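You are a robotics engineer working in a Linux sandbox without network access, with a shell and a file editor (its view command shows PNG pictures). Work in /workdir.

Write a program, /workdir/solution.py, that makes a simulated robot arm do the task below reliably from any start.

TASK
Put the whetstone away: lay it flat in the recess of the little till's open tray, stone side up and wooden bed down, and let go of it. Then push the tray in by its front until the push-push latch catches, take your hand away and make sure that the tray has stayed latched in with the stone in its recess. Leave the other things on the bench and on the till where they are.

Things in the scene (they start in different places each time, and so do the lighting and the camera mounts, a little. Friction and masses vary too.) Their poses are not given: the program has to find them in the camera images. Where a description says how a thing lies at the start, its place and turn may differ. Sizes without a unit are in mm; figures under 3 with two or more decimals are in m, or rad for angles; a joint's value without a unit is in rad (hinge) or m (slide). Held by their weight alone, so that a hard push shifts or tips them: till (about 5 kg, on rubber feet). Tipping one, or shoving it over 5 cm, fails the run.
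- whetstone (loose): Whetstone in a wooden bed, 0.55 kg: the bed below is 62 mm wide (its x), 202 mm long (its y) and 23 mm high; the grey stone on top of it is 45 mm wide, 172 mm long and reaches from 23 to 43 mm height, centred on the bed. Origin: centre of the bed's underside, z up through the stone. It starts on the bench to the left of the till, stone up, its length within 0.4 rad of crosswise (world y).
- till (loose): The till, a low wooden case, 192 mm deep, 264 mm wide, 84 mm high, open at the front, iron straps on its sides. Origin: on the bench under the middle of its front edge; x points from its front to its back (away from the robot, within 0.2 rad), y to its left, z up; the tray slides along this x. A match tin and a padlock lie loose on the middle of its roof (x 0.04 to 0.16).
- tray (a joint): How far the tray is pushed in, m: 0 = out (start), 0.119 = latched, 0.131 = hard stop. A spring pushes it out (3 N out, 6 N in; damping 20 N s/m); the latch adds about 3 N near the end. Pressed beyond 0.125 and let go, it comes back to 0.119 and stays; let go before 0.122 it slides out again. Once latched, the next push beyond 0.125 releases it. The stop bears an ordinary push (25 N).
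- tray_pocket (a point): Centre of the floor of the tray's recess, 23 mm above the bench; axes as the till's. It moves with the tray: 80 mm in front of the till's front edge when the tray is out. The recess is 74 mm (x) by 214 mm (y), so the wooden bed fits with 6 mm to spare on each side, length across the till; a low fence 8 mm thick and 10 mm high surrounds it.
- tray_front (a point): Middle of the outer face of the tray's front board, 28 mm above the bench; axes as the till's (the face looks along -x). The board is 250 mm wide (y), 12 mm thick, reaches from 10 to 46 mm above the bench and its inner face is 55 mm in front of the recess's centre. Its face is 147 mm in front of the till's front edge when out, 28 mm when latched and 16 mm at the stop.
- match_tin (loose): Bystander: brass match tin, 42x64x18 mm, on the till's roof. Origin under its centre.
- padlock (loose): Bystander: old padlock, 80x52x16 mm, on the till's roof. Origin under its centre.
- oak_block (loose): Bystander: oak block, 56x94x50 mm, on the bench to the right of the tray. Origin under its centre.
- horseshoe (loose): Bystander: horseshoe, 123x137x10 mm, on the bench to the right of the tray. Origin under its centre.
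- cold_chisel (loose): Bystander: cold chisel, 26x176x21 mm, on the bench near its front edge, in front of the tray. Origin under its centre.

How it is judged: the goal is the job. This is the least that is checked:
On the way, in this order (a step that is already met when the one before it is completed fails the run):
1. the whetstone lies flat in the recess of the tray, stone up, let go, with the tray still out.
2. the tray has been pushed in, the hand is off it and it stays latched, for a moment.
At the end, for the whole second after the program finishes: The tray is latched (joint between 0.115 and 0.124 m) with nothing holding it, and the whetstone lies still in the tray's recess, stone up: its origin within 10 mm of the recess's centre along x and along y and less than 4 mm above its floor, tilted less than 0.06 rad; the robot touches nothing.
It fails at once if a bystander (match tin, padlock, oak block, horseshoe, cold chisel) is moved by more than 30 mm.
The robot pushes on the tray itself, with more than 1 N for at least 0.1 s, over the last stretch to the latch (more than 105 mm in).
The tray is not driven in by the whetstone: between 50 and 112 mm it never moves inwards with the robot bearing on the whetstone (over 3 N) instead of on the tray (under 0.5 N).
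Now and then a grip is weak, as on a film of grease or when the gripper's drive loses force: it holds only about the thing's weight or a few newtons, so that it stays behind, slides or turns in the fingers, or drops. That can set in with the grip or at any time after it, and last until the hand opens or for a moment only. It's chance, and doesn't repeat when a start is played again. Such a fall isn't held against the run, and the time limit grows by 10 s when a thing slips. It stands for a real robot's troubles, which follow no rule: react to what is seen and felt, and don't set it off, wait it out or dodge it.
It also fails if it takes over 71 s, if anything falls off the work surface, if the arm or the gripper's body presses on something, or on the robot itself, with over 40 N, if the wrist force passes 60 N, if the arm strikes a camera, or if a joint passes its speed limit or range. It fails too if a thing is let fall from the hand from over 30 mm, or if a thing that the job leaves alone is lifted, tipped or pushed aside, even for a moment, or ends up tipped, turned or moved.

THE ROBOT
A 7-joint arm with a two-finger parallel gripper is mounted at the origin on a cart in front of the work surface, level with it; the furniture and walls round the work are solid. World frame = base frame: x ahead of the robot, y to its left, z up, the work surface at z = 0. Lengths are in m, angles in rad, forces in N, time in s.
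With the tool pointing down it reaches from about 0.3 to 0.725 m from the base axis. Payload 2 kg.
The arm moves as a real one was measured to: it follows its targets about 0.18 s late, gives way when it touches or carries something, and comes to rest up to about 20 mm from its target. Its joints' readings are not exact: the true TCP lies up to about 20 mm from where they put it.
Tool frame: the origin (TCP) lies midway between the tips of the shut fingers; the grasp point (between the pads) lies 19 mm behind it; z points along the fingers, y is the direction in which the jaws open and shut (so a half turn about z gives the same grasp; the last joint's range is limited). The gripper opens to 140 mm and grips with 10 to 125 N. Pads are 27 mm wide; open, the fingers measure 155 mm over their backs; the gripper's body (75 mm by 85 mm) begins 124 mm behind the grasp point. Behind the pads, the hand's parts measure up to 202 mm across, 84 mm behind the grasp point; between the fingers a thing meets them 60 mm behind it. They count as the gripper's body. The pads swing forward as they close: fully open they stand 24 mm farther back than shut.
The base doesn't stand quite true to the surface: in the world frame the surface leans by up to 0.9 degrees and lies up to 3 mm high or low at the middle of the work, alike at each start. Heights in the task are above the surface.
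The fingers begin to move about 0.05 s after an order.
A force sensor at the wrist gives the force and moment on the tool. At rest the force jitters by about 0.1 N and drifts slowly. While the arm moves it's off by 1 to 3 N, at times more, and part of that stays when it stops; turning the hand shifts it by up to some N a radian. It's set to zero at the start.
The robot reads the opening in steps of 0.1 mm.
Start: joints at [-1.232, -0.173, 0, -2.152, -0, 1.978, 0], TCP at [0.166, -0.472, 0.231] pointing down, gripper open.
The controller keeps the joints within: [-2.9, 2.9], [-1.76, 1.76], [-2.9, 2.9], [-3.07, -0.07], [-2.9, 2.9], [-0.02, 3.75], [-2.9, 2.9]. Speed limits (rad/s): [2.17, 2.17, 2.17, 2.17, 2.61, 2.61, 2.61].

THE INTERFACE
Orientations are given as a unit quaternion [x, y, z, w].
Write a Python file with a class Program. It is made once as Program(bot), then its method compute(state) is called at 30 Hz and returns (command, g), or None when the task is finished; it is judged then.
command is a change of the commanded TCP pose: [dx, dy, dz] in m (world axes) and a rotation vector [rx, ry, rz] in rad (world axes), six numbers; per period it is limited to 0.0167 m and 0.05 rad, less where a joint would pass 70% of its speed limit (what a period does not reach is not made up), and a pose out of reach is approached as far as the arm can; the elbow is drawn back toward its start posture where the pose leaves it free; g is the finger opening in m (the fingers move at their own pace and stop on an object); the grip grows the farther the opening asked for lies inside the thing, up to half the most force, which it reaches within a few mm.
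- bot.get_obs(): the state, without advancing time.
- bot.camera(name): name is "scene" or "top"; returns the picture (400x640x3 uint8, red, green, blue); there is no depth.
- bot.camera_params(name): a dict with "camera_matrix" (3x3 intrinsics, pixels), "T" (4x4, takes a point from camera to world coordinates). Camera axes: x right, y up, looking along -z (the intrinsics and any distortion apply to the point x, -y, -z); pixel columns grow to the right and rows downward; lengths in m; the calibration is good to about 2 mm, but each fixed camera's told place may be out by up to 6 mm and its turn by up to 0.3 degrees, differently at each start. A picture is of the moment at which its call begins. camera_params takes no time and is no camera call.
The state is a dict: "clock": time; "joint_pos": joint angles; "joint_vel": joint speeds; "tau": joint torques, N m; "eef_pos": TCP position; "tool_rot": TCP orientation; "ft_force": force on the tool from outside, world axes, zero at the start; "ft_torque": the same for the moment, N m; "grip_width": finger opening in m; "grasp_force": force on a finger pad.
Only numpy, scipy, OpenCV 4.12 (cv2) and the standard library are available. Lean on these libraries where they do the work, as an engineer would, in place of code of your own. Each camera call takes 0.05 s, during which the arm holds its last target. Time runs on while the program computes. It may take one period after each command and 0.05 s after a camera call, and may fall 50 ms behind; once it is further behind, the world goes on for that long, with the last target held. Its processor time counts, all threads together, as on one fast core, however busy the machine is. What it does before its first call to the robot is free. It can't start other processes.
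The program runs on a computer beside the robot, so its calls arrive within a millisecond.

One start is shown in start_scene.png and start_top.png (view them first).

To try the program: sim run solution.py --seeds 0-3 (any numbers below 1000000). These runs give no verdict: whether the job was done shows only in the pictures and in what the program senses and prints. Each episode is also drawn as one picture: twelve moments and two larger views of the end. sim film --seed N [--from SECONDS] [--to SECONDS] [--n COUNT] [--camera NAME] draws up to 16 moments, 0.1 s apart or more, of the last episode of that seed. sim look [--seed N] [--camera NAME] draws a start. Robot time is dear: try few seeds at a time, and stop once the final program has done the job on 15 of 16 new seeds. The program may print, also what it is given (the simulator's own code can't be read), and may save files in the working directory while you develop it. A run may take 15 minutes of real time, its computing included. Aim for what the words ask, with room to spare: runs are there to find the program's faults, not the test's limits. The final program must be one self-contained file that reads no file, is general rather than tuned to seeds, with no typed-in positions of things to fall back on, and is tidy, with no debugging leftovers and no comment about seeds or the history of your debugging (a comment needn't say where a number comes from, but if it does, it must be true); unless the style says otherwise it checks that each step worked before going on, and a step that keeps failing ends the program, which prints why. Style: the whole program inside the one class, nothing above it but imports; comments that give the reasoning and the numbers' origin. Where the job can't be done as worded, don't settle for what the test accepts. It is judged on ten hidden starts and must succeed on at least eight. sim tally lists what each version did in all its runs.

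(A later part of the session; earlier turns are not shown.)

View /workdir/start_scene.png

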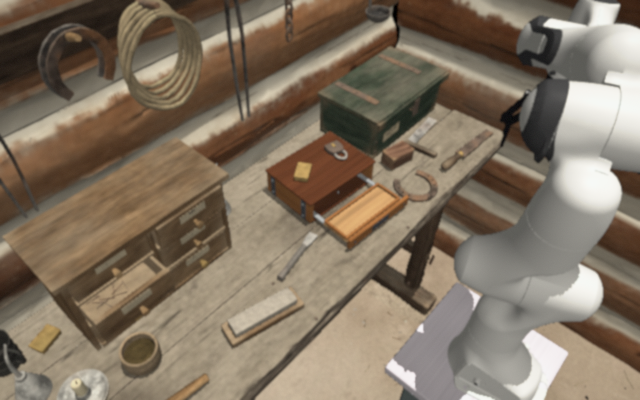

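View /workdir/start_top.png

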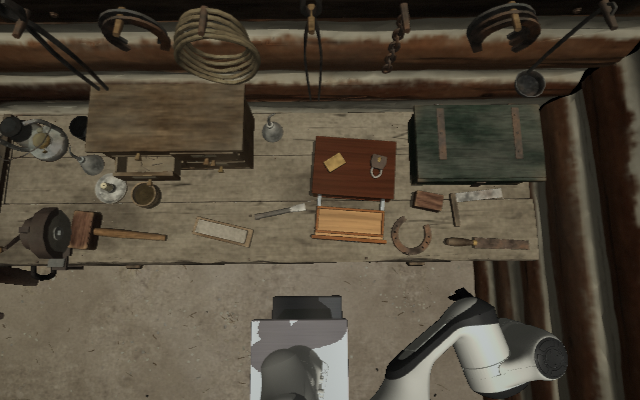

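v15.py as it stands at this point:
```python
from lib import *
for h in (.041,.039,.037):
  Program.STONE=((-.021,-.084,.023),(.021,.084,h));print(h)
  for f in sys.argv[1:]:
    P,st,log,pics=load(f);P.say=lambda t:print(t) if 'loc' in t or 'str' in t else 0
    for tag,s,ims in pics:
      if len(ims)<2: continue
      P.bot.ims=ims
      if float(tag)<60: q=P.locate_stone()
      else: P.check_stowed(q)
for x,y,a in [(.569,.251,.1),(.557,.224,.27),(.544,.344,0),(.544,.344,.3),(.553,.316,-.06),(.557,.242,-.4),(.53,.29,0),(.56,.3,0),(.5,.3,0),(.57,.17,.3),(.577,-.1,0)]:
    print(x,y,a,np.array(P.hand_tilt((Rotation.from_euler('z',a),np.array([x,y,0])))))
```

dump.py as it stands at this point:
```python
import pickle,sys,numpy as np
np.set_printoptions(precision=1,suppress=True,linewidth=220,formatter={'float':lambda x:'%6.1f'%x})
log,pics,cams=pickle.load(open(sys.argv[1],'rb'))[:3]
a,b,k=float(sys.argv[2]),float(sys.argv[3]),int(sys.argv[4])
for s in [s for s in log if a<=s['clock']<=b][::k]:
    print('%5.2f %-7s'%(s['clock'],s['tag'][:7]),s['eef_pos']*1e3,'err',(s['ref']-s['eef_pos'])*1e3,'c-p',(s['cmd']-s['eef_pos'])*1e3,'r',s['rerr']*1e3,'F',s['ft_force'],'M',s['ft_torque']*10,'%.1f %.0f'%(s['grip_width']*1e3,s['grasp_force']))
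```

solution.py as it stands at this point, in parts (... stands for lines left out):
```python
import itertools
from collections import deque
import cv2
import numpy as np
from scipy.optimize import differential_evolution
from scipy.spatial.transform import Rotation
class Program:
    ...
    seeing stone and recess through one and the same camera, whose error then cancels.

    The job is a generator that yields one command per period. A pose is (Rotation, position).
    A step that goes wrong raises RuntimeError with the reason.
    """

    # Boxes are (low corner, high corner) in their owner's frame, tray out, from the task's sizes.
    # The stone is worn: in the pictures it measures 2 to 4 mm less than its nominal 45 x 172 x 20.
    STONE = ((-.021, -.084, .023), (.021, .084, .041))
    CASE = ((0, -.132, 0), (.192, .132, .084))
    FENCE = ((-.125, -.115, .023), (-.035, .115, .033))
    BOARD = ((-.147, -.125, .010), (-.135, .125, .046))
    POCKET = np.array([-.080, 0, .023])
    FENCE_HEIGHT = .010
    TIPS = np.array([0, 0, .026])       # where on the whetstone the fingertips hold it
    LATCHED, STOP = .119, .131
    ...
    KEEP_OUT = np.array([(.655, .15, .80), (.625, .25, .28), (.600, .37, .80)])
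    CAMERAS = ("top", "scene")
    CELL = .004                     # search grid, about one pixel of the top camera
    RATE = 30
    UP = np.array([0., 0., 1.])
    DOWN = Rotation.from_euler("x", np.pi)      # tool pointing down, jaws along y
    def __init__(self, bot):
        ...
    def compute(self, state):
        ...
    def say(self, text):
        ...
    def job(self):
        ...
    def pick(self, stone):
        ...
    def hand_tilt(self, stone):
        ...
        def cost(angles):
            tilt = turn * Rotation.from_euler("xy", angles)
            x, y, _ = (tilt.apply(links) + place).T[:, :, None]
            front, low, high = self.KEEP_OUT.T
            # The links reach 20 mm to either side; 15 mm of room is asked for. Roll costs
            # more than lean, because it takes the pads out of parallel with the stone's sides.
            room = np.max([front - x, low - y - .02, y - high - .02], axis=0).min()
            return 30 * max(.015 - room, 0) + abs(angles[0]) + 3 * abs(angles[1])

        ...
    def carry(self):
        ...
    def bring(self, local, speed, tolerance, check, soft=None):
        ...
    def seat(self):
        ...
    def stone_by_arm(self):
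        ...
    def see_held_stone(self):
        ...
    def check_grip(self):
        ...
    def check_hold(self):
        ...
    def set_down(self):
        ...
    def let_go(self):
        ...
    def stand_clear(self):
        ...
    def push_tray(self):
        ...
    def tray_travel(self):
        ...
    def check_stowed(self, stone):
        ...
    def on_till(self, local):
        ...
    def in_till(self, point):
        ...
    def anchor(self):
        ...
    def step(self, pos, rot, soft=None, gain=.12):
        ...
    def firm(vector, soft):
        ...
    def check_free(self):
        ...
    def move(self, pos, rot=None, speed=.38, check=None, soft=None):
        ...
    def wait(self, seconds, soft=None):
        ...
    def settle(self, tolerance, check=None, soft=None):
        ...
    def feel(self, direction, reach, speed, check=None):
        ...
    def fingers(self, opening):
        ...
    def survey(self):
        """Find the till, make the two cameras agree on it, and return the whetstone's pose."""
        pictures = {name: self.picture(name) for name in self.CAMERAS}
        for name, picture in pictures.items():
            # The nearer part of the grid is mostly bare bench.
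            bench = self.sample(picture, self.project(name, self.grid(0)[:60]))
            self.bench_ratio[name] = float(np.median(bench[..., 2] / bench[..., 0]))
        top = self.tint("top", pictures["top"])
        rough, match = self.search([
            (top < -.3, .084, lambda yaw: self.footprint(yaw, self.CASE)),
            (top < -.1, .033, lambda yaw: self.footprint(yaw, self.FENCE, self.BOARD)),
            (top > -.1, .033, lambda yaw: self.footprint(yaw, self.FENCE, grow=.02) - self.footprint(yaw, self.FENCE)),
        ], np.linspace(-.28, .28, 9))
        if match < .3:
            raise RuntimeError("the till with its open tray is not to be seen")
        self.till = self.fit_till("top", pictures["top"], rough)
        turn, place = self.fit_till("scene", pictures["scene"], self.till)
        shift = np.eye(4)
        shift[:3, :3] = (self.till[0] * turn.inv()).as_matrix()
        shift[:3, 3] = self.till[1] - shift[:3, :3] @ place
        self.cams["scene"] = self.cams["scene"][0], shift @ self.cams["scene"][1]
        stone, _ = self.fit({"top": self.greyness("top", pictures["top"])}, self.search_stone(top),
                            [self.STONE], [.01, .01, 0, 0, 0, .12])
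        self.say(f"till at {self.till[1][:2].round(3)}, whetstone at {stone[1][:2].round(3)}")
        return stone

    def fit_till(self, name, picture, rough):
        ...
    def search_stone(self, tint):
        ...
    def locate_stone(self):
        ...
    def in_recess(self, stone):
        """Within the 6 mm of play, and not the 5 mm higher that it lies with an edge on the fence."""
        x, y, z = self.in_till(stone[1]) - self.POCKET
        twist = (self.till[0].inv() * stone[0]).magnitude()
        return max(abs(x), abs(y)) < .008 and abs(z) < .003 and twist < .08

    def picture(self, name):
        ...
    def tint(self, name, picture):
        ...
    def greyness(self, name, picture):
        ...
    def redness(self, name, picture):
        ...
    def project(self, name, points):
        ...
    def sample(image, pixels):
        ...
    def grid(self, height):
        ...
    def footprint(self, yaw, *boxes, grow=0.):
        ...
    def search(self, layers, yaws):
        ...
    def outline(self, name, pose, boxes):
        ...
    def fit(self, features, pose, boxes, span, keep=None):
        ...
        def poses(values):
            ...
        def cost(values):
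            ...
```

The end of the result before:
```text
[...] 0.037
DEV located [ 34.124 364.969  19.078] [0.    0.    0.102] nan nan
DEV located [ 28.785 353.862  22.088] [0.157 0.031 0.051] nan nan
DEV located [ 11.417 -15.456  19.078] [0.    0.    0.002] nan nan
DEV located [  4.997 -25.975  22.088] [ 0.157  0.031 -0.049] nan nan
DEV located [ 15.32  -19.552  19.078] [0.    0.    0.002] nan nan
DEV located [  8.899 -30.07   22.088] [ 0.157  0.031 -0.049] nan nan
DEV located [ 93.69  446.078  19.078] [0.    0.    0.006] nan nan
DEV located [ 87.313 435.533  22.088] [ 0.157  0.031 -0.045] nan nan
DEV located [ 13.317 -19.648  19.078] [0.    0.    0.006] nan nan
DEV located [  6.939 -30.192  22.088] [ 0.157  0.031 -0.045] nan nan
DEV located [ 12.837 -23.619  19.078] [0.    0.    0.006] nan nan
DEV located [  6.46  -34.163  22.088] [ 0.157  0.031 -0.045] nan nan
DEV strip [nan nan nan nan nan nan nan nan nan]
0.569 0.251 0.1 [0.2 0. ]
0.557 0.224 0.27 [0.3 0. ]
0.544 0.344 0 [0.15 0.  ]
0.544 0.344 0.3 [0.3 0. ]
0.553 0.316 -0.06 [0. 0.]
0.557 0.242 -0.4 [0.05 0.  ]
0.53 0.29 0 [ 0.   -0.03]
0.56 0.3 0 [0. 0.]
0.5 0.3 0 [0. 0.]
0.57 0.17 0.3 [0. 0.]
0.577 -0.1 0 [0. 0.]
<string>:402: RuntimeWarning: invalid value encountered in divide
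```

```bash
cd /workdir; python3 - <<'E'
s=open('solution.py').read()
s=s.replace('''            bench = self.sample(picture, self.project(name, self.grid(0)[:60]))
            self.bench_ratio[name] = float(np.median(bench[..., 2] / bench[..., 0]))
''','''            ratios = self.sample(picture[..., 2] / picture[..., 0], self.project(name, self.grid(0)[:60]))
            self.bench_ratio[name] = float(np.median(ratios[ratios > 0]))
''').replace("return 30 * max","return 50 * max")
open('solution.py','w').write(s)
E
python3 v15.py logs/r_632_126.pkl logs/r_553_115.pkl
```

```text
0.041
DEV located [ 25.985 377.335 -20.279] [0.    0.    0.076] 0.52 0.53
DEV located [ 25.36  378.499 -20.483] [0.027 0.021 0.083] 0.52 0.53
DEV located [ 1.149  2.451 -0.613] [0.    0.    0.033] 0.61 0.63
DEV located [-3.884  2.959  0.436] [0.025 0.148 0.043] 0.61 0.63
DEV located [ 3.975 -0.002  1.262] [0.    0.    0.003] 0.57 0.58
DEV located [-0.001  0.749  0.529] [0.022 0.122 0.01 ] 0.57 0.58
DEV located [ 84.082 459.415 -18.133] [ 0.     0.    -0.036] 0.56 0.56
DEV located [ 83.043 459.126 -18.403] [-0.008  0.034 -0.038] 0.56 0.56
DEV located [ 1.416  0.981 -1.193] [ 0.     0.    -0.007] 0.68 0.70
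DEV located [-3.181  1.424  0.268] [ 0.019  0.134 -0.   ] 0.68 0.70
DEV located [ 0.352 -1.069  0.572] [ 0.     0.    -0.019] 0.69 0.70
DEV located [-3.755 -1.101  0.325] [-0.     0.137 -0.019] 0.69 0.70
DEV strip [-0.249 -0.232 -0.217 -0.215 -0.253 -0.329 -0.43  -0.516 -0.567]
0.039
DEV located [ 25.756 377.666 -19.251] [0.    0.    0.079] 0.52 0.52
DEV located [ 26.175 378.249 -19.285] [ 0.014 -0.016  0.081] 0.52 0.52
DEV located [0.724 2.651 1.352] [0.    0.    0.036] 0.61 0.61
DEV located [-2.227  2.326  0.433] [0.008 0.106 0.038] 0.61 0.61
DEV located [ 4.25  -0.287  0.99 ] [0.    0.    0.001] 0.56 0.56
DEV located [1.551 0.202 1.109] [0.017 0.08  0.007] 0.56 0.56
DEV located [ 83.986 459.548 -17.326] [ 0.     0.    -0.033] 0.55 0.55
DEV located [ 83.492 459.123 -17.719] [-0.009  0.018 -0.038] 0.55 0.55
DEV located [1.366 0.859 0.175] [ 0.     0.    -0.007] 0.68 0.69
DEV located [-2.092  1.66   1.3  ] [ 0.011  0.102 -0.003] 0.68 0.69
DEV located [ 0.735 -0.902  0.78 ] [ 0.     0.    -0.019] 0.68 0.69
DEV located [-2.557 -1.26   1.728] [-0.013  0.102 -0.022] 0.68 0.69
DEV strip [-0.245 -0.228 -0.215 -0.22  -0.267 -0.354 -0.454 -0.532 -0.575]
0.037
DEV located [ 25.631 377.775 -18.623] [0.    0.    0.079] 0.51 0.51
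DEV located [ 27.327 378.427 -18.016] [ 0.018 -0.065  0.082] 0.51 0.51
DEV located [0.715 2.49  2.371] [0.    0.    0.036] 0.60 0.60
DEV located [-1.027  2.47   2.318] [0.003 0.059 0.036] 0.60 0.60
DEV located [ 4.233 -0.259  1.946] [0.    0.    0.005] 0.55 0.55
DEV located [ 3.397 -0.229  1.346] [0.008 0.031 0.004] 0.55 0.55
DEV located [ 83.918 459.658 -16.938] [ 0.     0.    -0.033] 0.54 0.54
DEV located [ 84.049 459.456 -17.104] [-0.006 -0.003 -0.036] 0.54 0.54
DEV located [1.2   1.068 1.599] [ 0.     0.    -0.007] 0.67 0.67
DEV located [-0.26   0.693  1.789] [-0.006  0.054 -0.011] 0.67 0.67
DEV located [ 0.656 -0.632  2.666] [ 0.     0.    -0.018] 0.66 0.67
DEV located [-1.149 -1.654  2.163] [-0.022  0.064 -0.023] 0.66 0.67
DEV strip [-0.237 -0.22  -0.214 -0.235 -0.303 -0.4   -0.494 -0.555 -0.583]
0.569 0.251 0.1 [0.2 0. ]
0.557 0.224 0.27 [0.3 0. ]
0.544 0.344 0 [0.15 0.  ]
0.544 0.344 0.3 [0.3 0. ]
0.553 0.316 -0.06 [0. 0.]
0.557 0.242 -0.4 [0.05 0.  ]
0.53 0.29 0 [ 0.   -0.06]
0.56 0.3 0 [0. 0.]
0.5 0.3 0 [0. 0.]
0.57 0.17 0.3 [ 0.   -0.09]
0.577 -0.1 0 [0. 0.]
```

```bash
cd /workdir; python3 - <<'E'
s=open('solution.py').read()
s=s.replace("(.021, .084, .041))","(.021, .084, .038))").replace("    # The stone is worn: in the pictures it measures 2 to 4 mm less than its nominal 45 x 172 x 20.","    # The stone is worn and dished: its outline in the pictures is 3 to 5 mm less than 45 x 172 x 20.")
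s=s.replace("abs(z) < .003 and","abs(z) < .004 and")
open('solution.py','w').write(s)
E
cat solution.py devtail.py > dev.py; sim run dev.py --seeds 0-3
```

```text
seed 0: ran (30.92 s, 0.53 s of it while the program computed)
  peaks (forces smoothed over 0.04 s; joint_speed as a share of its limit): {'wrist_N': 21.38, 'joint_speed': 0.5}
  printed:
      0.0 s  DEV match 0.59
      0.0 s  till at [ 0.632 -0.126], whetstone at [0.569 0.251]
      0.0 s  tilt [0.2 0. ] yaw 0.10
     10.3 s  DEV held [-3.265 -3.882  0.   ] twist 0.001 c 0.59 mis [-0.148 -0.478  9.795]
     13.9 s  DEV held [1.847 6.404 0.   ] twist -0.004 c 0.56 mis [3.117 3.404 7.846]
     15.1 s  DEV held [-0.077 -0.622  0.   ] twist -0.012 c 0.56 mis [ 1.27  -3.     7.846]
     16.3 s  the bed rests 10.3 mm below the fence's top
     19.5 s  DEV match 0.66
     19.5 s  DEV located [0.028 1.767 0.844] [0.    0.    0.011] 0.61 0.62
     19.5 s  DEV located [-2.923  2.687  1.85 ] [0.012 0.083 0.014] 0.61 0.62
     26.0 s  pushed 171 mm, ending at 17 N
     29.5 s  the tray is 120 mm in DEV 0.57
     29.5 s  DEV strip [-0.197 -0.188 -0.177 -0.164 -0.148 -0.132 -0.132 -0.158 -0.226]
     29.5 s  done: the tray has stayed latched with the whetstone in it
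    logs/r_632_126.pkl
seed 1: ran (32.63 s, 0.5 s of it while the program computed)
  peaks (forces smoothed over 0.04 s; joint_speed as a share of its limit): {'wrist_N': 21.06, 'joint_speed': 0.63}
  printed:
      0.0 s  DEV match 0.62
      0.0 s  till at [ 0.553 -0.115], whetstone at [0.503 0.343]
      0.0 s  tilt [ 0.   -0.03] yaw 0.08
     11.3 s  DEV held [-12.973  -3.753   0.   ] twist 0.028 c 0.65 mis [-0.54  -1.091  7.702]
     14.6 s  DEV held [2.734 6.578 0.   ] twist 0.026 c 0.62 mis [12.433  2.662  8.68 ]
     15.5 s  DEV held [-0.018 -0.102  0.   ] twist 0.015 c 0.63 mis [ 9.699 -3.916  8.68 ]
     18.2 s  the bed rests 10.5 mm below the fence's top
     21.2 s  DEV match 0.66
     21.2 s  DEV located [0.931 1.526 0.969] [0.    0.    0.012] 0.67 0.67
     21.2 s  DEV located [-1.622  1.375  1.186] [-0.003  0.082  0.011] 0.67 0.67
     27.8 s  pushed 177 mm, ending at 17 N
     31.2 s  the tray is 120 mm in DEV 0.65
     31.2 s  DEV strip [-0.241 -0.221 -0.211 -0.224 -0.273 -0.369 -0.47  -0.547 -0.577]
     31.2 s  done: the tray has stayed latched with the whetstone in it
    logs/r_553_115.pkl
seed 2: ran (32.16 s, 0.62 s of it while the program computed)
  peaks (forces smoothed over 0.04 s; joint_speed as a share of its limit): {'wrist_N': 20.98, 'joint_speed': 0.58}
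  printed:
      0.0 s  DEV match 0.65
      0.0 s  till at [ 0.617 -0.162], whetstone at [0.543 0.347]
      0.0 s  tilt [0.15 0.  ] yaw 0.00
     11.4 s  DEV held [-5.227 -4.423  0.   ] twist 0.002 c 0.72 mis [-0.29  -1.196  9.772]
     15.0 s  DEV held [4.434 4.884 0.   ] twist -0.006 c 0.68 mis [4.937 3.227 8.722]
     16.2 s  DEV held [-0.138 -1.07   0.   ] twist 0.003 c 0.68 mis [ 0.503 -1.657  8.722]
     17.6 s  the bed rests 10.9 mm below the fence's top
     20.7 s  DEV match 0.62
     20.7 s  DEV located [-0.405  3.339  2.259] [0.    0.    0.018] 0.59 0.60
     20.7 s  DEV located [-1.032  3.585  1.895] [0.015 0.016 0.019] 0.59 0.60
     27.2 s  pushed 171 mm, ending at 17 N
     30.7 s  the tray is 121 mm in DEV 0.65
     30.7 s  DEV strip [-0.235 -0.222 -0.201 -0.169 -0.125 -0.078 -0.041 -0.03  -0.068]
     30.7 s  done: the tray has stayed latched with the whetstone in it
    logs/r_617_162.pkl
seed 3: ran (31.02 s, 0.56 s of it while the program computed)
  peaks (forces smoothed over 0.04 s; joint_speed as a share of its limit): {'wrist_N': 22.12, 'joint_speed': 0.56}
  printed:
      0.0 s  DEV match 0.58
      0.0 s  till at [ 0.551 -0.142], whetstone at [0.557 0.224]
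      0.0 s  tilt [0.3 0. ] yaw 0.27
     10.9 s  DEV held [-9.627 -3.293  0.   ] twist -0.001 c 0.66 mis [-0.268 -0.024  9.745]
     14.3 s  DEV held [5.503 1.95  0.   ] twist 0.003 c 0.59 mis [ 9.359  3.269 10.269]
     15.5 s  DEV held [-0.604  1.074  0.   ] twist 0.007 c 0.61 mis [ 3.856  1.319 10.269]
     16.7 s  the bed rests 10.0 mm below the fence's top
     19.6 s  DEV match 0.71
     19.6 s  DEV located [0.771 0.649 0.419] [0.    0.    0.002] 0.67 0.68
     19.6 s  DEV located [-1.801  0.775  1.377] [0.003 0.083 0.01 ] 0.67 0.68
     26.3 s  pushed 174 mm, ending at 17 N
     29.6 s  the tray is 121 mm in DEV 0.65
     29.6 s  DEV strip [-0.233 -0.215 -0.199 -0.188 -0.205 -0.26  -0.358 -0.469 -0.545]
     29.6 s  done: the tray has stayed latched with the whetstone in it
    logs/r_551_141.pkl
seed 0 drawn, picture: /workdir/pics/film_16_0.png
seed 1 drawn, picture: /workdir/pics/film_16_1.png
seed 2 drawn, picture: /workdir/pics/film_16_2.png
seed 3 drawn, picture: /workdir/pics/film_16_3.png
4 run
```

View /workdir/pics/film_16_3.png

```bash
cd /workdir; python3 dump.py logs/r_553_115.pkl 3.6 30 6 | cut -c1-150; sim tally
```

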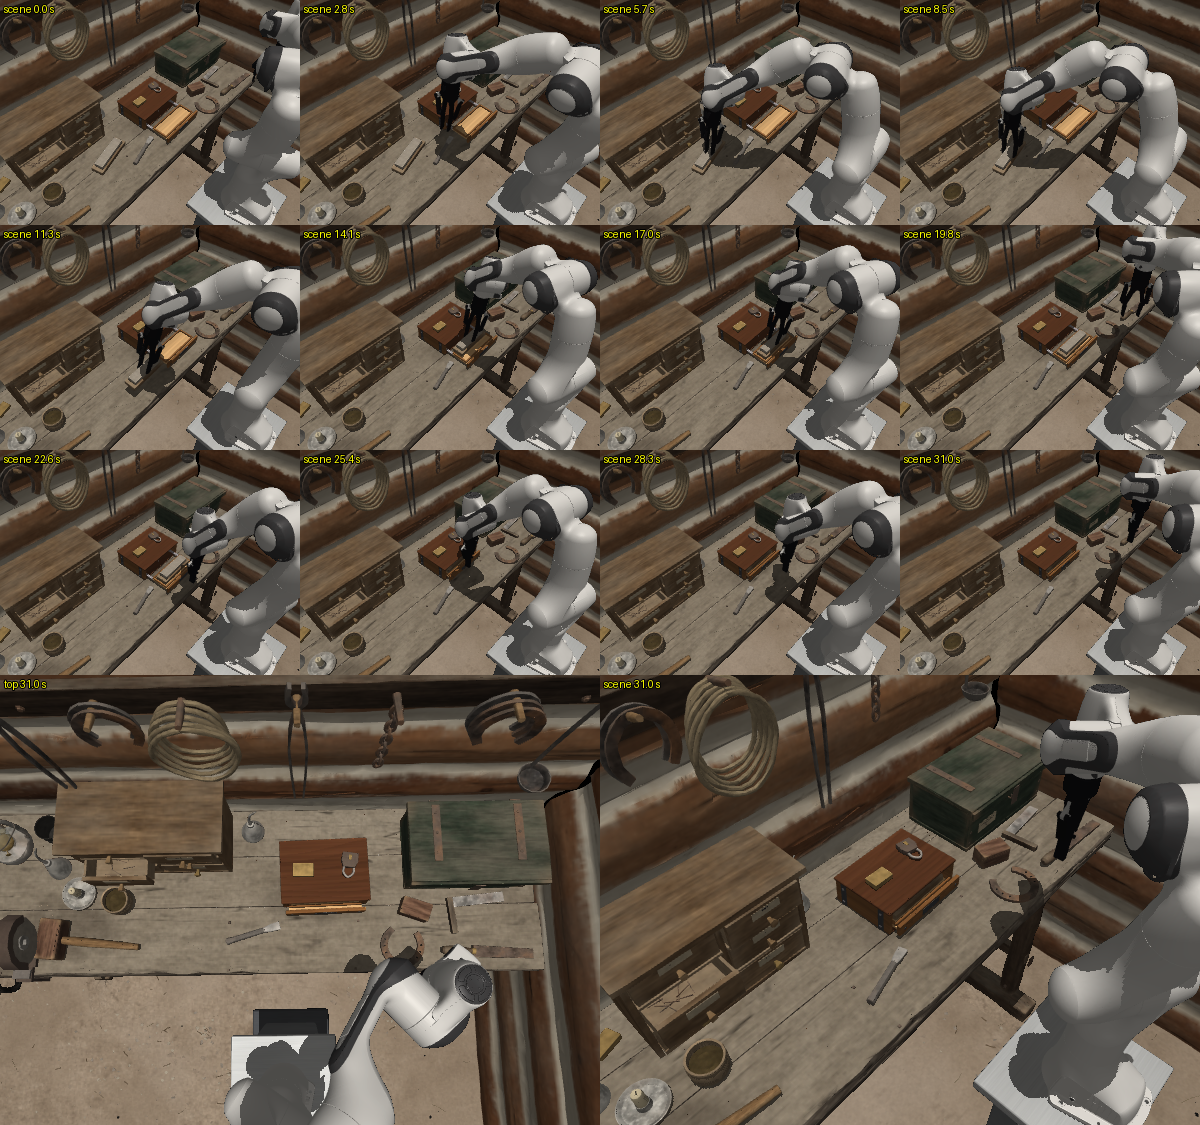

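```text
 3.62 pic.mov [ 489.4  308.6  148.5] err [  10.4   26.9   -4.6] c-p [  13.7   33.9   -8.4] r [ -14.4    7.3   -9.7] F [   0.8    0.2   -1.2] M [   1.0
 3.83 pic.mov [ 499.1  336.4  137.5] err [   4.0    7.0    5.5] c-p [   7.4   12.0    8.4] r [ -29.6   -4.3   -4.6] F [   0.6    0.4   -1.2] M [   0.8
 4.03 pic.mov [ 502.2  348.6  138.2] err [   0.9   -5.2   -9.9] c-p [   5.5   -2.1   -6.7] r [ -24.7   -4.6   -3.2] F [  -1.1    0.4    0.2] M [   0.1
 4.22 pic.mov [ 504.0  346.3  133.3] err [  -0.9   -3.0  -34.3] c-p [   2.0    0.0  -34.6] r [ -11.8   -4.5   -0.4] F [   0.3   -0.1    0.4] M [   0.6
 4.42 pic.mov [ 503.3  342.1  108.4] err [  -0.2    1.2  -31.5] c-p [   3.3    5.9  -35.2] r [  -0.4  -12.6    1.6] F [   0.1   -1.0    1.5] M [   0.4
 4.62 pic.wai [ 501.3  343.9   75.6] err [   1.7   -0.6   -0.6] c-p [   7.3    3.3    1.7] r [  -3.3  -16.6    0.2] F [   0.9   -0.1   -1.3] M [   0.6
 4.83 pic.fee [ 503.1  344.6   69.0] err [  -0.1   -1.3    5.1] c-p [   4.9    1.7   12.6] r [  -0.1  -10.8   -1.4] F [   0.3    0.5   -0.4] M [   0.8
 5.03 pic.fee [ 506.5  344.2   73.1] err [  -3.4   -0.9   -4.6] c-p [  -3.1    1.4    2.9] r [   6.0    4.0   -2.0] F [   0.0   -0.1    0.4] M [   0.7
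 5.22 pic.fee [ 504.7  344.4   72.0] err [  -1.7   -1.1   -9.1] c-p [  -1.7    0.3   -1.6] r [   5.7   -0.3    9.3] F [   0.2    0.9    0.4] M [   0.9
 5.42 pic.fee [ 504.0  343.3   66.1] err [  -0.9    0.0   -8.8] c-p [  -1.0    1.5   -1.3] r [   4.1    0.8   14.1] F [  -0.1   -0.1   -0.3] M [   0.7
 5.62 pic.fee [ 503.2  342.1   60.8] err [  -0.1    1.3   -9.1] c-p [   0.1    3.8   -1.6] r [   2.6    1.1    6.5] F [  -0.5    0.3   -0.0] M [   0.7
 5.83 pic.fee [ 502.9  341.6   57.3] err [   0.2    1.7  -11.2] c-p [   0.7    5.6   -3.6] r [   2.2    2.2    3.4] F [  -0.1   -0.0    0.1] M [   0.7
 6.03 pic.fee [ 502.1  341.7   54.1] err [   0.9    1.6  -13.6] c-p [   2.5    6.6   -6.1] r [   2.2    2.8    1.9] F [  -0.2    0.1    0.1] M [   0.7
 6.22 pic.mov [ 502.5  342.2   50.7] err [   0.5    1.1  -14.1] c-p [   2.4    6.8   -6.5] r [   0.9    2.6    1.3] F [  -2.9   -1.5    6.1] M [  -5.5
 6.42 pic.mov [ 502.4  342.2   50.8] err [   0.1    0.1    5.9] c-p [   2.2    6.1   13.4] r [   1.0    2.2    1.1] F [  -0.9   -0.5    3.8] M [  -2.7
 6.62 pic.wai [ 503.1  343.8   53.3] err [  -0.6   -1.5    6.4] c-p [   0.7    3.4   14.0] r [  -6.4    1.1    0.1] F [   0.4    0.2   -0.3] M [   0.6
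 6.83 pic.wai [ 505.2  345.2   58.7] err [  -2.7   -3.0    1.0] c-p [  -4.8   -0.5    8.6] r [  -9.3    9.5    0.1] F [  -0.0    0.4   -0.0] M [   0.5
 7.03 pic.mov [ 504.8  345.7   59.1] err [  -2.3   -3.4   -5.5] c-p [  -4.7   -2.0    1.8] r [  -9.4    9.3   -0.3] F [   0.1    0.2    0.2] M [   0.5
 7.22 pic.mov [ 505.2  343.9   58.2] err [  -2.7   -1.7  -16.5] c-p [  -6.1   -0.1  -11.7] r [  -6.0    9.1    0.3] F [   0.1   -0.2    0.0] M [   0.6
 7.42 pic.mov [ 501.0  340.5   50.0] err [   1.5    1.7  -16.1] c-p [   1.6    4.7  -15.2] r [   4.5   -1.5    0.1] F [  -0.3    0.1    0.4] M [   0.7
 7.62 pic.set [ 500.0  339.8   37.0] err [   2.5    2.5   -3.3] c-p [   5.6    7.5   -2.2] r [   8.7   -7.2   -0.1] F [  -0.5    0.1   -0.6] M [   0.8
 7.83 pic.fin [ 502.7  341.2   32.5] err [  -0.2    1.0    1.2] c-p [   0.9    6.5    4.9] r [   4.1   -1.9    0.5] F [  -0.0    0.2    0.5] M [   0.4
 8.03 pic.fin [ 501.7  342.7   32.2] err [   0.9   -0.5    1.5] c-p [   1.9    5.0    5.1] r [   1.1   -4.1   -0.1] F [   0.2    0.3    0.1] M [   0.8
 8.22 pic.fin [ 505.9  343.7   33.7] err [  -3.4   -1.5    0.0] c-p [  -2.4    4.0    3.7] r [  -4.6    5.8    0.1] F [   2.4    0.6    1.7] M [  -0.0
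 8.43 pic.fin [ 509.4  344.4   35.4] err [  -6.9   -2.1   -1.7] c-p [  -5.9    3.4    2.0] r [  -8.9   13.1    0.0] F [   4.1    0.6    2.7] M [  -0.1
 8.62 pic.fin [ 509.9  345.0   36.3] err [  -7.4   -2.8   -2.6] c-p [  -6.4    2.8    1.0] r [  -9.8   15.0   -0.7] F [   0.9   -0.7    3.7] M [  -2.1
 8.82 pic.mov [ 509.9  345.0   36.4] err [   0.0    0.0    0.3] c-p [  -6.3    2.8    1.3] r [   0.0    0.0    0.0] F [   1.0   -0.4    3.4] M [  -1.1
 9.03 pic.mov [ 509.9  345.0   36.4] err [   0.0   -0.0   13.3] c-p [  -6.3    2.8   14.3] r [   0.1    0.0   -0.0] F [   1.8    0.1    0.8] M [   0.6
 9.22 pic.mov [ 509.1  345.8   36.9] err [   0.8   -0.8   35.0] c-p [  -4.7    1.5   43.7] r [  -1.6   -1.7   -0.0] F [   0.8    0.2   -5.4] M [   0.7
 9.43 pic.mov [ 505.8  345.3   51.2] err [   4.0   -0.4   38.3] c-p [   2.2    2.0   56.0] r [   2.5   -8.7    0.2] F [  -0.6    0.4   -6.9] M [   0.9
 9.62 pic.set [ 509.9  345.6   84.1] err [  -0.1   -0.6    8.3] c-p [  -5.1    1.4   20.2] r [  -0.4    3.1    0.9] F [   0.4   -0.3   -2.8] M [   1.0
 9.82 car.mov [ 508.2  345.0   93.8] err [   0.4   -3.5   -1.5] c-p [  -3.0   -1.5    6.9] r [  -2.7    2.0    1.0] F [  -0.1    0.2   -4.6] M [   0.7
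10.03 car.mov [ 506.6  341.5   89.7] err [  -6.7  -24.1    2.4] c-p [  -8.5  -21.0   13.8] r [   2.0   -3.8    3.8] F [  -0.2    0.6   -4.7] M [   1.7
10.22 car.mov [ 502.9  324.0   84.7] err [ -17.6  -46.7    6.9] c-p [ -22.7  -44.9   23.0] r [  11.3  -13.8    6.2] F [   1.3    1.3   -5.2] M [   3.9
10.43 car.mov [ 490.3  286.5   86.9] err [ -22.2  -56.5    4.1] c-p [ -28.8  -55.3   19.9] r [  14.4  -15.7    7.9] F [   0.4    0.9   -4.8] M [   3.2
10.62 car.mov [ 471.8  235.2   91.4] err [ -20.4  -51.0   -1.0] c-p [ -26.1  -47.8   11.6] r [  10.8  -12.2    9.6] F [   1.8   -0.5   -6.3] M [   1.1
10.82 car.mov [ 451.4  185.9   90.0] err [ -12.9  -37.4   -0.1] c-p [ -15.2  -31.9   13.1] r [   8.4  -15.3    9.2] F [  -1.1    0.9   -4.6] M [  -0.2
11.03 car.mov [ 436.3  151.2   88.7] err [  -3.9  -19.7    1.0] c-p [  -4.2  -14.7   15.0] r [   2.0  -16.6    6.8] F [  -1.2   -1.2   -5.2] M [  -0.6
11.22 car.set [ 428.2  134.0   90.6] err [   4.0   -2.9   -0.9] c-p [   7.2    0.7   11.7] r [  -4.2  -13.6    4.1] F [  -0.5   -0.8   -5.0] M [  -1.3
11.47 car.mov [ 427.8  132.6   91.0] err [   7.7  -13.2   -1.3] c-p [  11.7  -10.1   10.6] r [  -7.7   -5.4    1.1] F [  -0.2    0.1   -5.4] M [   1.0
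11.68 car.mov [ 429.9  125.7   91.0] err [  14.3  -36.9   -1.3] c-p [  19.6  -34.8   10.3] r [  -7.7   -5.4   -1.7] F [  -0.6    1.0   -5.5] M [   3.3
11.88 car.mov [ 437.4   97.1   90.8] err [  18.9  -51.2   -1.1] c-p [  25.7  -49.6   10.3] r [ -11.8   -5.6    0.0] F [  -1.0    1.4   -4.3] M [   2.3
12.07 car.mov [ 447.4   52.5   91.2] err [  22.6  -55.1   -1.5] c-p [  32.3  -52.1    9.4] r [ -15.9   -0.7    2.1] F [   0.8    0.9   -6.8] M [   0.2
12.28 car.mov [ 461.7    5.8   92.8] err [  21.6  -55.8   -3.1] c-p [  32.3  -53.2    6.0] r [ -15.8    6.8    0.9] F [  -0.0    1.1   -5.4] M [   0.4
12.47 car.mov [ 478.5  -42.7   91.9] err [  16.1  -46.8   -2.2] c-p [  24.8  -44.1    6.8] r [  -4.3   11.0   -2.2] F [  -0.4   -0.0   -5.3] M [   0.3
12.68 car.mov [ 491.4  -85.8   89.3] err [  10.2  -28.8    0.4] c-p [  18.3  -25.0   11.1] r [   4.4   12.0   -1.4] F [   0.1   -0.2   -3.9] M [  -0.7
12.88 car.set [ 500.5 -112.9   88.7] err [   2.7   -7.1    1.0] c-p [   9.9   -3.1   12.5] r [   5.8   11.5   -0.3] F [   0.8   -0.9   -5.5] M [  -1.1
13.07 sea.fee [ 503.4 -121.7   88.9] err [  -0.3    1.7   -1.7] c-p [   6.6    6.7   10.0] r [   5.0    5.6    0.7] F [   0.2   -0.2   -4.9] M [  -0.5
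13.28 sea.fee [ 504.0 -118.8   88.0] err [  -0.9   -1.2   -5.8] c-p [   4.8    2.9    5.9] r [   0.9    3.6   -1.2] F [   0.3    0.7   -5.0] M [   1.0
13.47 sea.fee [ 502.5 -117.7   84.4] err [   0.6   -2.3   -7.2] c-p [   7.5   -0.2    4.6] r [  -1.4   -3.1   -1.4] F [  -0.0    0.2   -4.8] M [   0.8
13.68 sea.fee [ 499.8 -119.5   79.8] err [   3.3   -0.5   -7.6] c-p [  14.3    1.5    4.2] r [  -3.9  -11.6   -0.1] F [   0.2   -0.2   -5.1] M [   0.1
13.88 sea.fee [ 501.3 -119.8   76.0] err [   1.9   -0.2   -8.8] c-p [  13.8    1.6    3.0] r [  -4.3   -9.7   -0.2] F [   0.3    0.1   -5.2] M [   0.3
14.07 sea.fee [ 504.7 -119.6   71.6] err [  -1.6   -0.4   -9.4] c-p [   6.7    1.1    2.3] r [  -1.2   -3.7   -2.3] F [   0.4    0.4   -5.0] M [   0.6
14.28 sea.mov [ 504.2 -119.9   67.7] err [   0.0    0.0    0.2] c-p [   7.2    1.4    2.3] r [   0.0    0.0    0.0] F [  -2.0    1.2    1.0] M [  -0.1
14.47 sea.mov [ 505.3 -120.5   67.6] err [  -1.1    0.5    5.3] c-p [   5.0    2.3    7.4] r [   0.4    4.2    0.9] F [  -1.7    0.9    1.0] M [  -0.3
14.72 sea.mov [ 505.3 -120.5   67.6] err [  -3.2   -0.4    6.0] c-p [   2.5    1.5    8.1] r [  -0.5    4.1    1.1] F [  -0.9    0.7   -0.8] M [  -1.5
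14.93 sea.mov [ 505.3 -120.6   67.8] err [ -11.4   -3.6    5.9] c-p [  -7.2   -1.8    8.0] r [  -1.1    3.1    1.1] F [  -0.4    1.5   -1.3] M [   1.8
15.12 sea.mov [ 502.1 -123.1   67.7] err [ -16.4   -4.6    5.9] c-p [ -17.3   -3.2    8.0] r [  -2.3    2.7   -0.6] F [   1.2    0.7   -1.5] M [  -0.1
15.32 sea.set [ 491.5 -128.3   67.8] err [  -8.0   -0.3    5.9] c-p [  -9.4    2.0    8.0] r [  -5.2    4.3    2.4] F [   0.9   -0.2   -2.9] M [  -2.4
15.53 sea.mov [ 481.3 -128.2   65.9] err [   2.2   -0.5    7.8] c-p [   6.0    1.7    9.9] r [  -9.6   -2.6    5.6] F [  -0.8    0.4   -5.0] M [   0.2
15.78 sea.mov [ 480.8 -126.0   64.1] err [   2.7   -2.6    9.6] c-p [   7.9   -1.9   11.7] r [  -8.2   -1.9   -0.2] F [   0.1    0.2   -5.7] M [  -0.1
15.97 sea.set [ 481.8 -125.9   64.4] err [   1.8   -2.6    9.3] c-p [   7.1   -3.5   11.4] r [  -7.6    0.6   -0.9] F [  -0.2    0.0   -5.3] M [   0.1
16.18 sea.set [ 481.7 -126.2   64.3] err [   1.9   -2.3    9.3] c-p [   8.6   -4.8   11.4] r [  -6.1    0.2   -2.7] F [  -0.5    0.3   -5.3] M [   0.4
16.38 sea.set [ 481.4 -127.2   64.3] err [   2.1   -1.3    9.3] c-p [  10.6   -4.7   11.4] r [  -3.4   -0.6   -5.2] F [  -0.1    0.0   -5.0] M [   0.3
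16.57 sea.set [ 481.5 -127.9   64.4] err [   2.0   -0.6    9.3] c-p [  11.9   -4.4   11.4] r [  -2.2   -0.1   -5.8] F [  -0.1    0.2   -5.2] M [   0.4
16.77 sea.set [ 481.8 -128.0   64.5] err [   1.7   -0.5    9.2] c-p [  12.6   -4.7   11.3] r [  -1.4    0.8   -6.6] F [  -0.1    0.1   -5.1] M [   0.4
16.98 sea.set [ 481.8 -128.0   64.5] err [   1.7   -0.5    9.2] c-p [  13.8   -5.1   11.3] r [  -1.1    0.7   -6.8] F [  -0.2    0.1   -5.2] M [   0.4
17.18 sea.set [ 482.1 -128.2   64.7] err [   1.4   -0.3    9.0] c-p [  14.4   -5.1   11.1] r [  -0.3    1.0   -3.3] F [  -0.1    0.4   -5.1] M [   0.5
17.38 sea.fee [ 483.0 -128.3   65.4] err [   0.5   -0.2    5.9] c-p [  13.2   -5.1    8.0] r [   0.3    2.4   -1.6] F [   0.1    0.1   -5.4] M [   0.5
17.57 sea.fee [ 482.7 -128.3   64.6] err [   0.8   -0.2    3.1] c-p [  14.3   -5.2    5.2] r [   0.1    0.9   -0.9] F [  -0.1    0.3   -5.1] M [   0.6
17.77 sea.fee [ 482.9 -128.6   61.3] err [   0.7    0.1    2.8] c-p [  14.6   -4.8    4.9] r [   0.4   -0.3   -0.5] F [  -0.2    0.4   -5.1] M [   0.6
17.98 sea.fee [ 483.8 -128.9   57.4] err [  -0.3    0.4    3.0] c-p [  12.9   -4.2    5.1] r [   1.3    0.2   -0.5] F [  -0.8    0.8   -2.7] M [   0.0
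18.18 sea.fee [ 484.6 -129.1   57.3] err [  -1.0    0.5   -0.4] c-p [  10.8   -3.7    1.7] r [   1.8    2.0    0.9] F [  -0.7    0.6   -2.2] M [   0.1
18.38 sea.wai [ 484.6 -129.0   57.2] err [  -1.0    0.5   -0.9] c-p [  10.1   -3.3    1.2] r [   1.7    2.0    1.0] F [  -1.3    0.5   -0.1] M [  -0.1
18.57 let.fin [ 484.6 -129.0   57.2] err [  -1.0    0.5   -0.9] c-p [  10.0   -3.2    1.2] r [   1.6    2.0    1.0] F [  -1.2    0.6   -0.4] M [  -0.3
18.77 let.fin [ 485.2 -129.4   56.7] err [  -1.7    0.9   -0.5] c-p [   9.3   -2.8    1.6] r [   2.1    3.6    1.5] F [  -0.2    0.2   -0.0] M [   0.2
18.98 let.fin [ 486.2 -129.8   57.0] err [  -2.7    1.2   -0.8] c-p [   8.3   -2.5    1.3] r [   2.8    6.6    1.6] F [   0.0   -0.1    0.1] M [   0.3
19.18 let.mov [ 486.3 -129.7   57.1] err [   0.0    0.0    0.7] c-p [   8.3   -2.6    2.0] r [   0.0    0.0    0.0] F [   0.0   -0.2    0.1] M [   0.4
19.38 let.mov [ 486.9 -129.8   57.5] err [  -0.6    0.1   24.9] c-p [   7.1   -2.4   25.9] r [   0.2    1.0   -0.0] F [  -0.3   -0.3   -0.4] M [   0.5
19.57 let.mov [ 494.6 -131.5   69.0] err [  -8.3    1.8   52.7] c-p [  -8.8    0.3   60.0] r [   2.7   13.2   -0.6] F [   0.4    0.2   -1.7] M [   0.4
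19.77 let.mov [ 493.2 -131.0  108.6] err [  -6.9    1.3   37.8] c-p [  -8.0   -0.1   46.8] r [  -2.3    2.9   -3.2] F [   1.6   -1.8   -0.2] M [   0.3
19.98 sta.mov [ 492.4 -131.0  149.0] err [ -16.5  -11.4    1.0] c-p [ -18.5  -12.5    2.0] r [  -0.4   22.8   37.2] F [  -1.0    0.3    1.8] M [   0.7
20.18 sta.mov [ 483.1 -139.5  152.8] err [ -40.4  -44.2    6.7] c-p [ -40.9  -44.7    6.7] r [   4.7   11.6  147.1] F [   0.5    2.3    1.1] M [   2.5
20.38 sta.mov [ 459.1 -180.5  151.2] err [ -61.9  -59.4   21.2] c-p [ -69.9  -58.0   29.0] r [   4.4    2.4  207.7] F [   2.3    0.9   -0.9] M [   2.1
20.57 sta.mov [ 407.4 -245.8  169.4] err [ -56.8  -51.6   16.2] c-p [ -59.6  -43.0   21.1] r [   1.2    4.1  225.3] F [  -0.3   -1.9   -0.1] M [  -0.9
20.77 sta.mov [ 357.2 -297.3  189.4] err [ -42.6  -44.7    6.5] c-p [ -42.4  -35.6    5.7] r [  -1.7   19.8  187.1] F [  -0.4   -0.1    1.0] M [  -1.0
20.98 sta.mov [ 320.0 -332.3  192.1] err [ -20.0  -27.7    7.9] c-p [ -21.2  -23.5   12.7] r [  -0.2   15.9   93.5] F [  -0.6   -0.3   -0.4] M [  -1.0
21.18 sta.wai [ 301.5 -352.9  200.0] err [  -1.5   -7.1    0.0] c-p [  -3.7   -8.7    4.6] r [   2.2   14.9   21.7] F [  -0.6   -0.4   -0.7] M [  -1.1
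21.68 pus.mov [ 301.5 -359.7  200.2] err [   3.2   18.0   -8.4] c-p [   0.2   18.6   -4.1] r [   3.7   -0.0   60.0] F [   0.5   -0.2    0.2] M [  -1.0
21.88 pus.mov [ 304.2 -349.8  195.6] err [  12.3   53.1  -24.0] c-p [   9.6   55.2  -20.8] r [  -0.3   -8.6  181.9] F [  -0.9   -2.1    1.1] M [  -2.5
22.08 pus.mov [ 313.7 -309.5  175.4] err [  17.7   69.8  -29.5] c-p [  16.4   73.3  -25.4] r [  -7.1  -25.0  248.0] F [   0.8   -0.9    0.1] M [  -2.0
22.28 pus.mov [ 330.9 -249.8  149.5] err [  14.7   64.9  -28.1] c-p [  10.7   67.5  -23.3] r [  -6.7  -14.7  244.8] F [   1.2    0.3    1.0] M [  -0.7
22.48 pus.mov [ 342.0 -190.9  126.5] err [  13.5   43.7  -22.0] c-p [  12.7   44.7  -18.9] r [  -6.0  -11.3  179.3] F [  -0.1   -0.1    0.7] M [   0.3
22.68 pus.mov [ 350.9 -150.8  109.1] err [   6.7   12.1   -9.2] c-p [   8.2   13.4   -7.4] r [  -3.5   -7.0   59.5] F [   1.2    0.7    0.2] M [   0.9
22.88 pus.mov [ 353.7 -138.6  103.7] err [   4.0   -0.1  -13.5] c-p [   7.1    1.5  -12.9] r [  -1.5   -4.7    4.4] F [   0.3    1.2    0.3] M [  -0.3
23.08 pus.mov [ 356.0 -138.7   96.8] err [   1.6    0.0  -23.1] c-p [   3.1    1.6  -24.2] r [  -1.5    0.9   -2.3] F [   0.5    1.2    0.2] M [  -0.8
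23.28 pus.mov [ 355.7 -138.1   79.9] err [   1.9   -0.6  -23.7] c-p [   4.2    0.7  -25.0] r [  -1.9   -0.3   -1.2] F [  -0.2    0.9    0.8] M [  -0.8
23.48 pus.mov [ 355.7 -137.8   60.8] err [   2.0   -0.9  -17.2] c-p [   4.7    0.1  -18.0] r [  -2.6   -1.9   -0.9] F [   0.1    0.2   -0.6] M [  -0.8
23.68 pus.set [ 356.2 -137.8   46.8] err [   1.5   -0.9   -6.1] c-p [   4.4   -0.2   -7.5] r [  -3.2   -3.9   -1.1] F [   0.4    0.8   -0.5] M [  -0.7
23.88 pus.pus [ 356.7 -138.3   41.0] err [   5.6    0.1   -0.3] c-p [   9.1    0.4   -1.6] r [  -2.7   -4.8   -0.8] F [   0.3    0.7   -0.3] M [  -0.8
24.08 pus.pus [ 359.6 -137.8   41.1] err [  16.6    1.3   -0.4] c-p [  20.1    1.6   -1.9] r [  -0.8    2.0   -1.6] F [  -0.2    0.2   -0.2] M [  -0.9
24.28 pus.pus [ 367.9 -135.1   42.1] err [  22.2    0.3   -1.4] c-p [  25.6    0.6   -4.1] r [   1.0    6.3  -10.8] F [   0.3    0.3    0.2] M [  -0.5
24.48 pus.pus [ 382.4 -134.8   41.9] err [  21.6    1.7   -1.2] c-p [  25.0    2.0   -5.0] r [   1.9    7.6  -15.3] F [   0.9    0.7   -0.1] M [  -0.6
24.68 pus.pus [ 397.7 -135.2   39.7] err [  20.1    3.7    1.0] c-p [  23.6    4.1   -1.2] r [   3.1    5.6   -6.6] F [   0.4    1.0   -0.2] M [  -0.6
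24.88 pus.pus [ 408.7 -134.8   38.8] err [  23.1    5.1    1.9] c-p [  26.6    5.4    1.6] r [   1.7   -1.2   -2.6] F [  -3.8    0.8    2.3] M [   0.9
25.08 pus.pus [ 418.3 -133.8   39.1] err [  27.4    5.7    1.7] c-p [  30.8    6.0    2.4] r [   0.1   -3.0   -1.3] F [  -4.0    1.3    2.2] M [   1.1
25.28 pus.pus [ 429.5 -132.5   39.3] err [  30.0    6.1    1.4] c-p [  33.5    6.4    3.1] r [   0.2   -2.9   -0.5] F [  -4.6    0.8    1.4] M [  -0.2
25.48 pus.pus [ 441.9 -131.2   39.5] err [  31.6    6.4    1.2] c-p [  35.0    6.8    3.6] r [   0.2   -3.9   -0.3] F [  -5.3    0.4    1.1] M [  -0.3
25.68 pus.pus [ 454.7 -129.8   39.8] err [  32.6    6.7    0.9] c-p [  36.1    7.0    3.9] r [   0.3   -3.4   -0.4] F [  -5.0    0.5    0.8] M [  -0.7
25.88 pus.pus [ 467.4 -128.4   40.0] err [  33.8    7.0    0.7] c-p [  37.3    7.3    4.1] r [   0.1   -3.5   -0.0] F [  -5.6    0.8    0.7] M [  -1.1
26.08 pus.pus [ 480.3 -127.0   40.3] err [  34.9    7.2    0.4] c-p [  38.3    7.6    4.1] r [  -0.2   -3.1    0.2] F [  -5.3    0.4    1.3] M [  -1.7
26.28 pus.pus [ 492.7 -125.6   40.5] err [  33.4    7.2    0.2] c-p [  36.8    7.5    3.9] r [  -0.9   -4.0    0.7] F [  -6.8   -0.4    1.7] M [  -2.9
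26.48 pus.pus [ 502.1 -124.6   40.7] err [  31.9    7.2    0.0] c-p [  35.3    7.5    3.7] r [  -1.8   -6.3    0.7] F [  -8.1    0.2    2.5] M [  -2.5
26.68 pus.pus [ 508.6 -123.9   40.8] err [  33.4    7.4   -0.1] c-p [  36.9    7.7    3.5] r [  -1.5   -4.6    0.8] F [  -8.9   -0.4    3.3] M [  -3.7
26.88 pus.pus [ 514.0 -123.3   40.9] err [  36.0    7.7   -0.2] c-p [  39.4    8.1    3.2] r [  -1.9   -5.5    1.3] F [  -9.8   -0.5    3.7] M [  -4.7
27.08 pus.pus [ 519.6 -122.6   41.0] err [  38.3    8.1   -0.3] c-p [  41.7    8.4    2.8] r [  -2.0   -5.7    1.3] F [ -10.7   -1.1    4.3] M [  -5.9
27.28 pus.pus [ 526.8 -121.7   41.2] err [  39.0    8.1   -0.5] c-p [  42.5    8.5    2.3] r [  -1.6   -3.2    0.8] F [  -6.1   -1.2   -0.5] M [  -6.7
27.48 pus.pus [ 533.8 -120.9   41.3] err [  40.0    8.3   -0.6] c-p [  43.4    8.6    1.7] r [  -1.8   -5.1    1.8] F [ -12.5   -3.2    4.4] M [ -13.4
27.68 pus.pus [ 533.9 -121.0   41.3] err [  47.8    9.3   -0.6] c-p [  51.2    9.6    1.2] r [  -4.1  -15.8    2.6] F [ -16.2   -3.1    8.2] M [ -12.4
27.88 pus.wai [ 534.1 -121.0   41.4] err [  51.6    9.8   -0.7] c-p [  55.0   10.2    0.7] r [  -3.7  -16.0    2.0] F [ -18.0   -2.8    8.9] M [ -11.7
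28.08 pus.mov [ 534.1 -121.0   41.4] err [  43.3    8.8   -0.7] c-p [  46.8    9.2    0.5] r [  -2.6  -16.2    0.6] F [ -18.4   -2.8    9.4] M [ -11.8
28.28 pus.mov [ 533.8 -121.1   41.2] err [  22.4    6.3   -0.5] c-p [  25.9    6.6    0.7] r [  -2.7  -16.7    0.7] F [ -15.1   -2.4   10.8] M [  -9.9
28.48 pus.mov [ 533.4 -121.1   40.9] err [  -6.2    2.8   -0.2] c-p [  -2.7    3.1    1.0] r [   1.5    1.8    0.8] F [  -7.6   -0.4    7.9] M [  -2.9
28.68 pus.mov [ 524.4 -121.6   39.8] err [ -28.8   -0.4    0.9] c-p [ -25.4   -0.1    3.1] r [   6.7   19.9    5.0] F [  -3.4   -0.1    4.1] M [  -4.0
28.88 pus.mov [ 505.7 -123.4   36.6] err [ -39.2   -2.2    4.1] c-p [ -35.7   -1.8    9.2] r [   7.1   19.2   11.2] F [   1.5    0.2    0.9] M [  -0.4
29.08 pus.mov [ 478.2 -127.1   36.5] err [ -32.9   -1.0    4.2] c-p [ -29.5   -0.7   10.3] r [   4.4   11.4    8.2] F [   0.4   -0.1   -0.6] M [  -0.7
29.28 pus.mov [ 454.7 -130.5   40.7] err [ -17.6    1.4    0.0] c-p [ -14.2    1.7    3.7] r [   3.7   14.4    7.8] F [  -0.7    0.2    0.1] M [  -0.9
29.48 pus.mov [ 441.1 -129.8   41.7] err [ -17.5   -0.9   15.9] c-p [ -12.7   -1.0   18.7] r [   2.7   13.4    6.6] F [  -0.3    0.8   -0.2] M [  -0.5
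29.68 pus.mov [ 437.1 -131.9   49.2] err [ -42.4   -2.4   44.7] c-p [ -44.2   -1.9   50.9] r [   4.8   23.1    5.6] F [   1.6    1.1   -1.8] M [  -0.4
29.88 pus.mov [ 411.6 -136.3   81.4] err [ -44.3   -1.3   47.2] c-p [ -50.8    0.2   56.6] r [  -6.0    5.4    8.8] F [   1.5    0.4   -1.2] M [  -0.9
version 1, probe.py: 6 runs, on seeds 0-5; peak wrist force 0 N, highest fall 0 mm, largest shift of a thing to be left alone 0 mm
version 2, e.py: 2 runs, on seeds 0-1; peak wrist force 14 N, highest fall 0 mm, largest shift of a thing to be left alone 0 mm
version 3, dev.py: 2 runs, on seeds 0-1; peak wrist force 20 N, highest fall 0 mm, largest shift of a thing to be left alone 0 mm
version 4, dev.py: 2 runs, on seeds 0-1; peak wrist force 21 N, highest fall 1 mm, largest shift of a thing to be left alone 0 mm
version 5, dev.py: 4 runs, on seeds 0-3; peak wrist force 22 N, highest fall 0 mm, largest shift of a thing to be left alone 0 mm
The program as it stands hasn't run.
```

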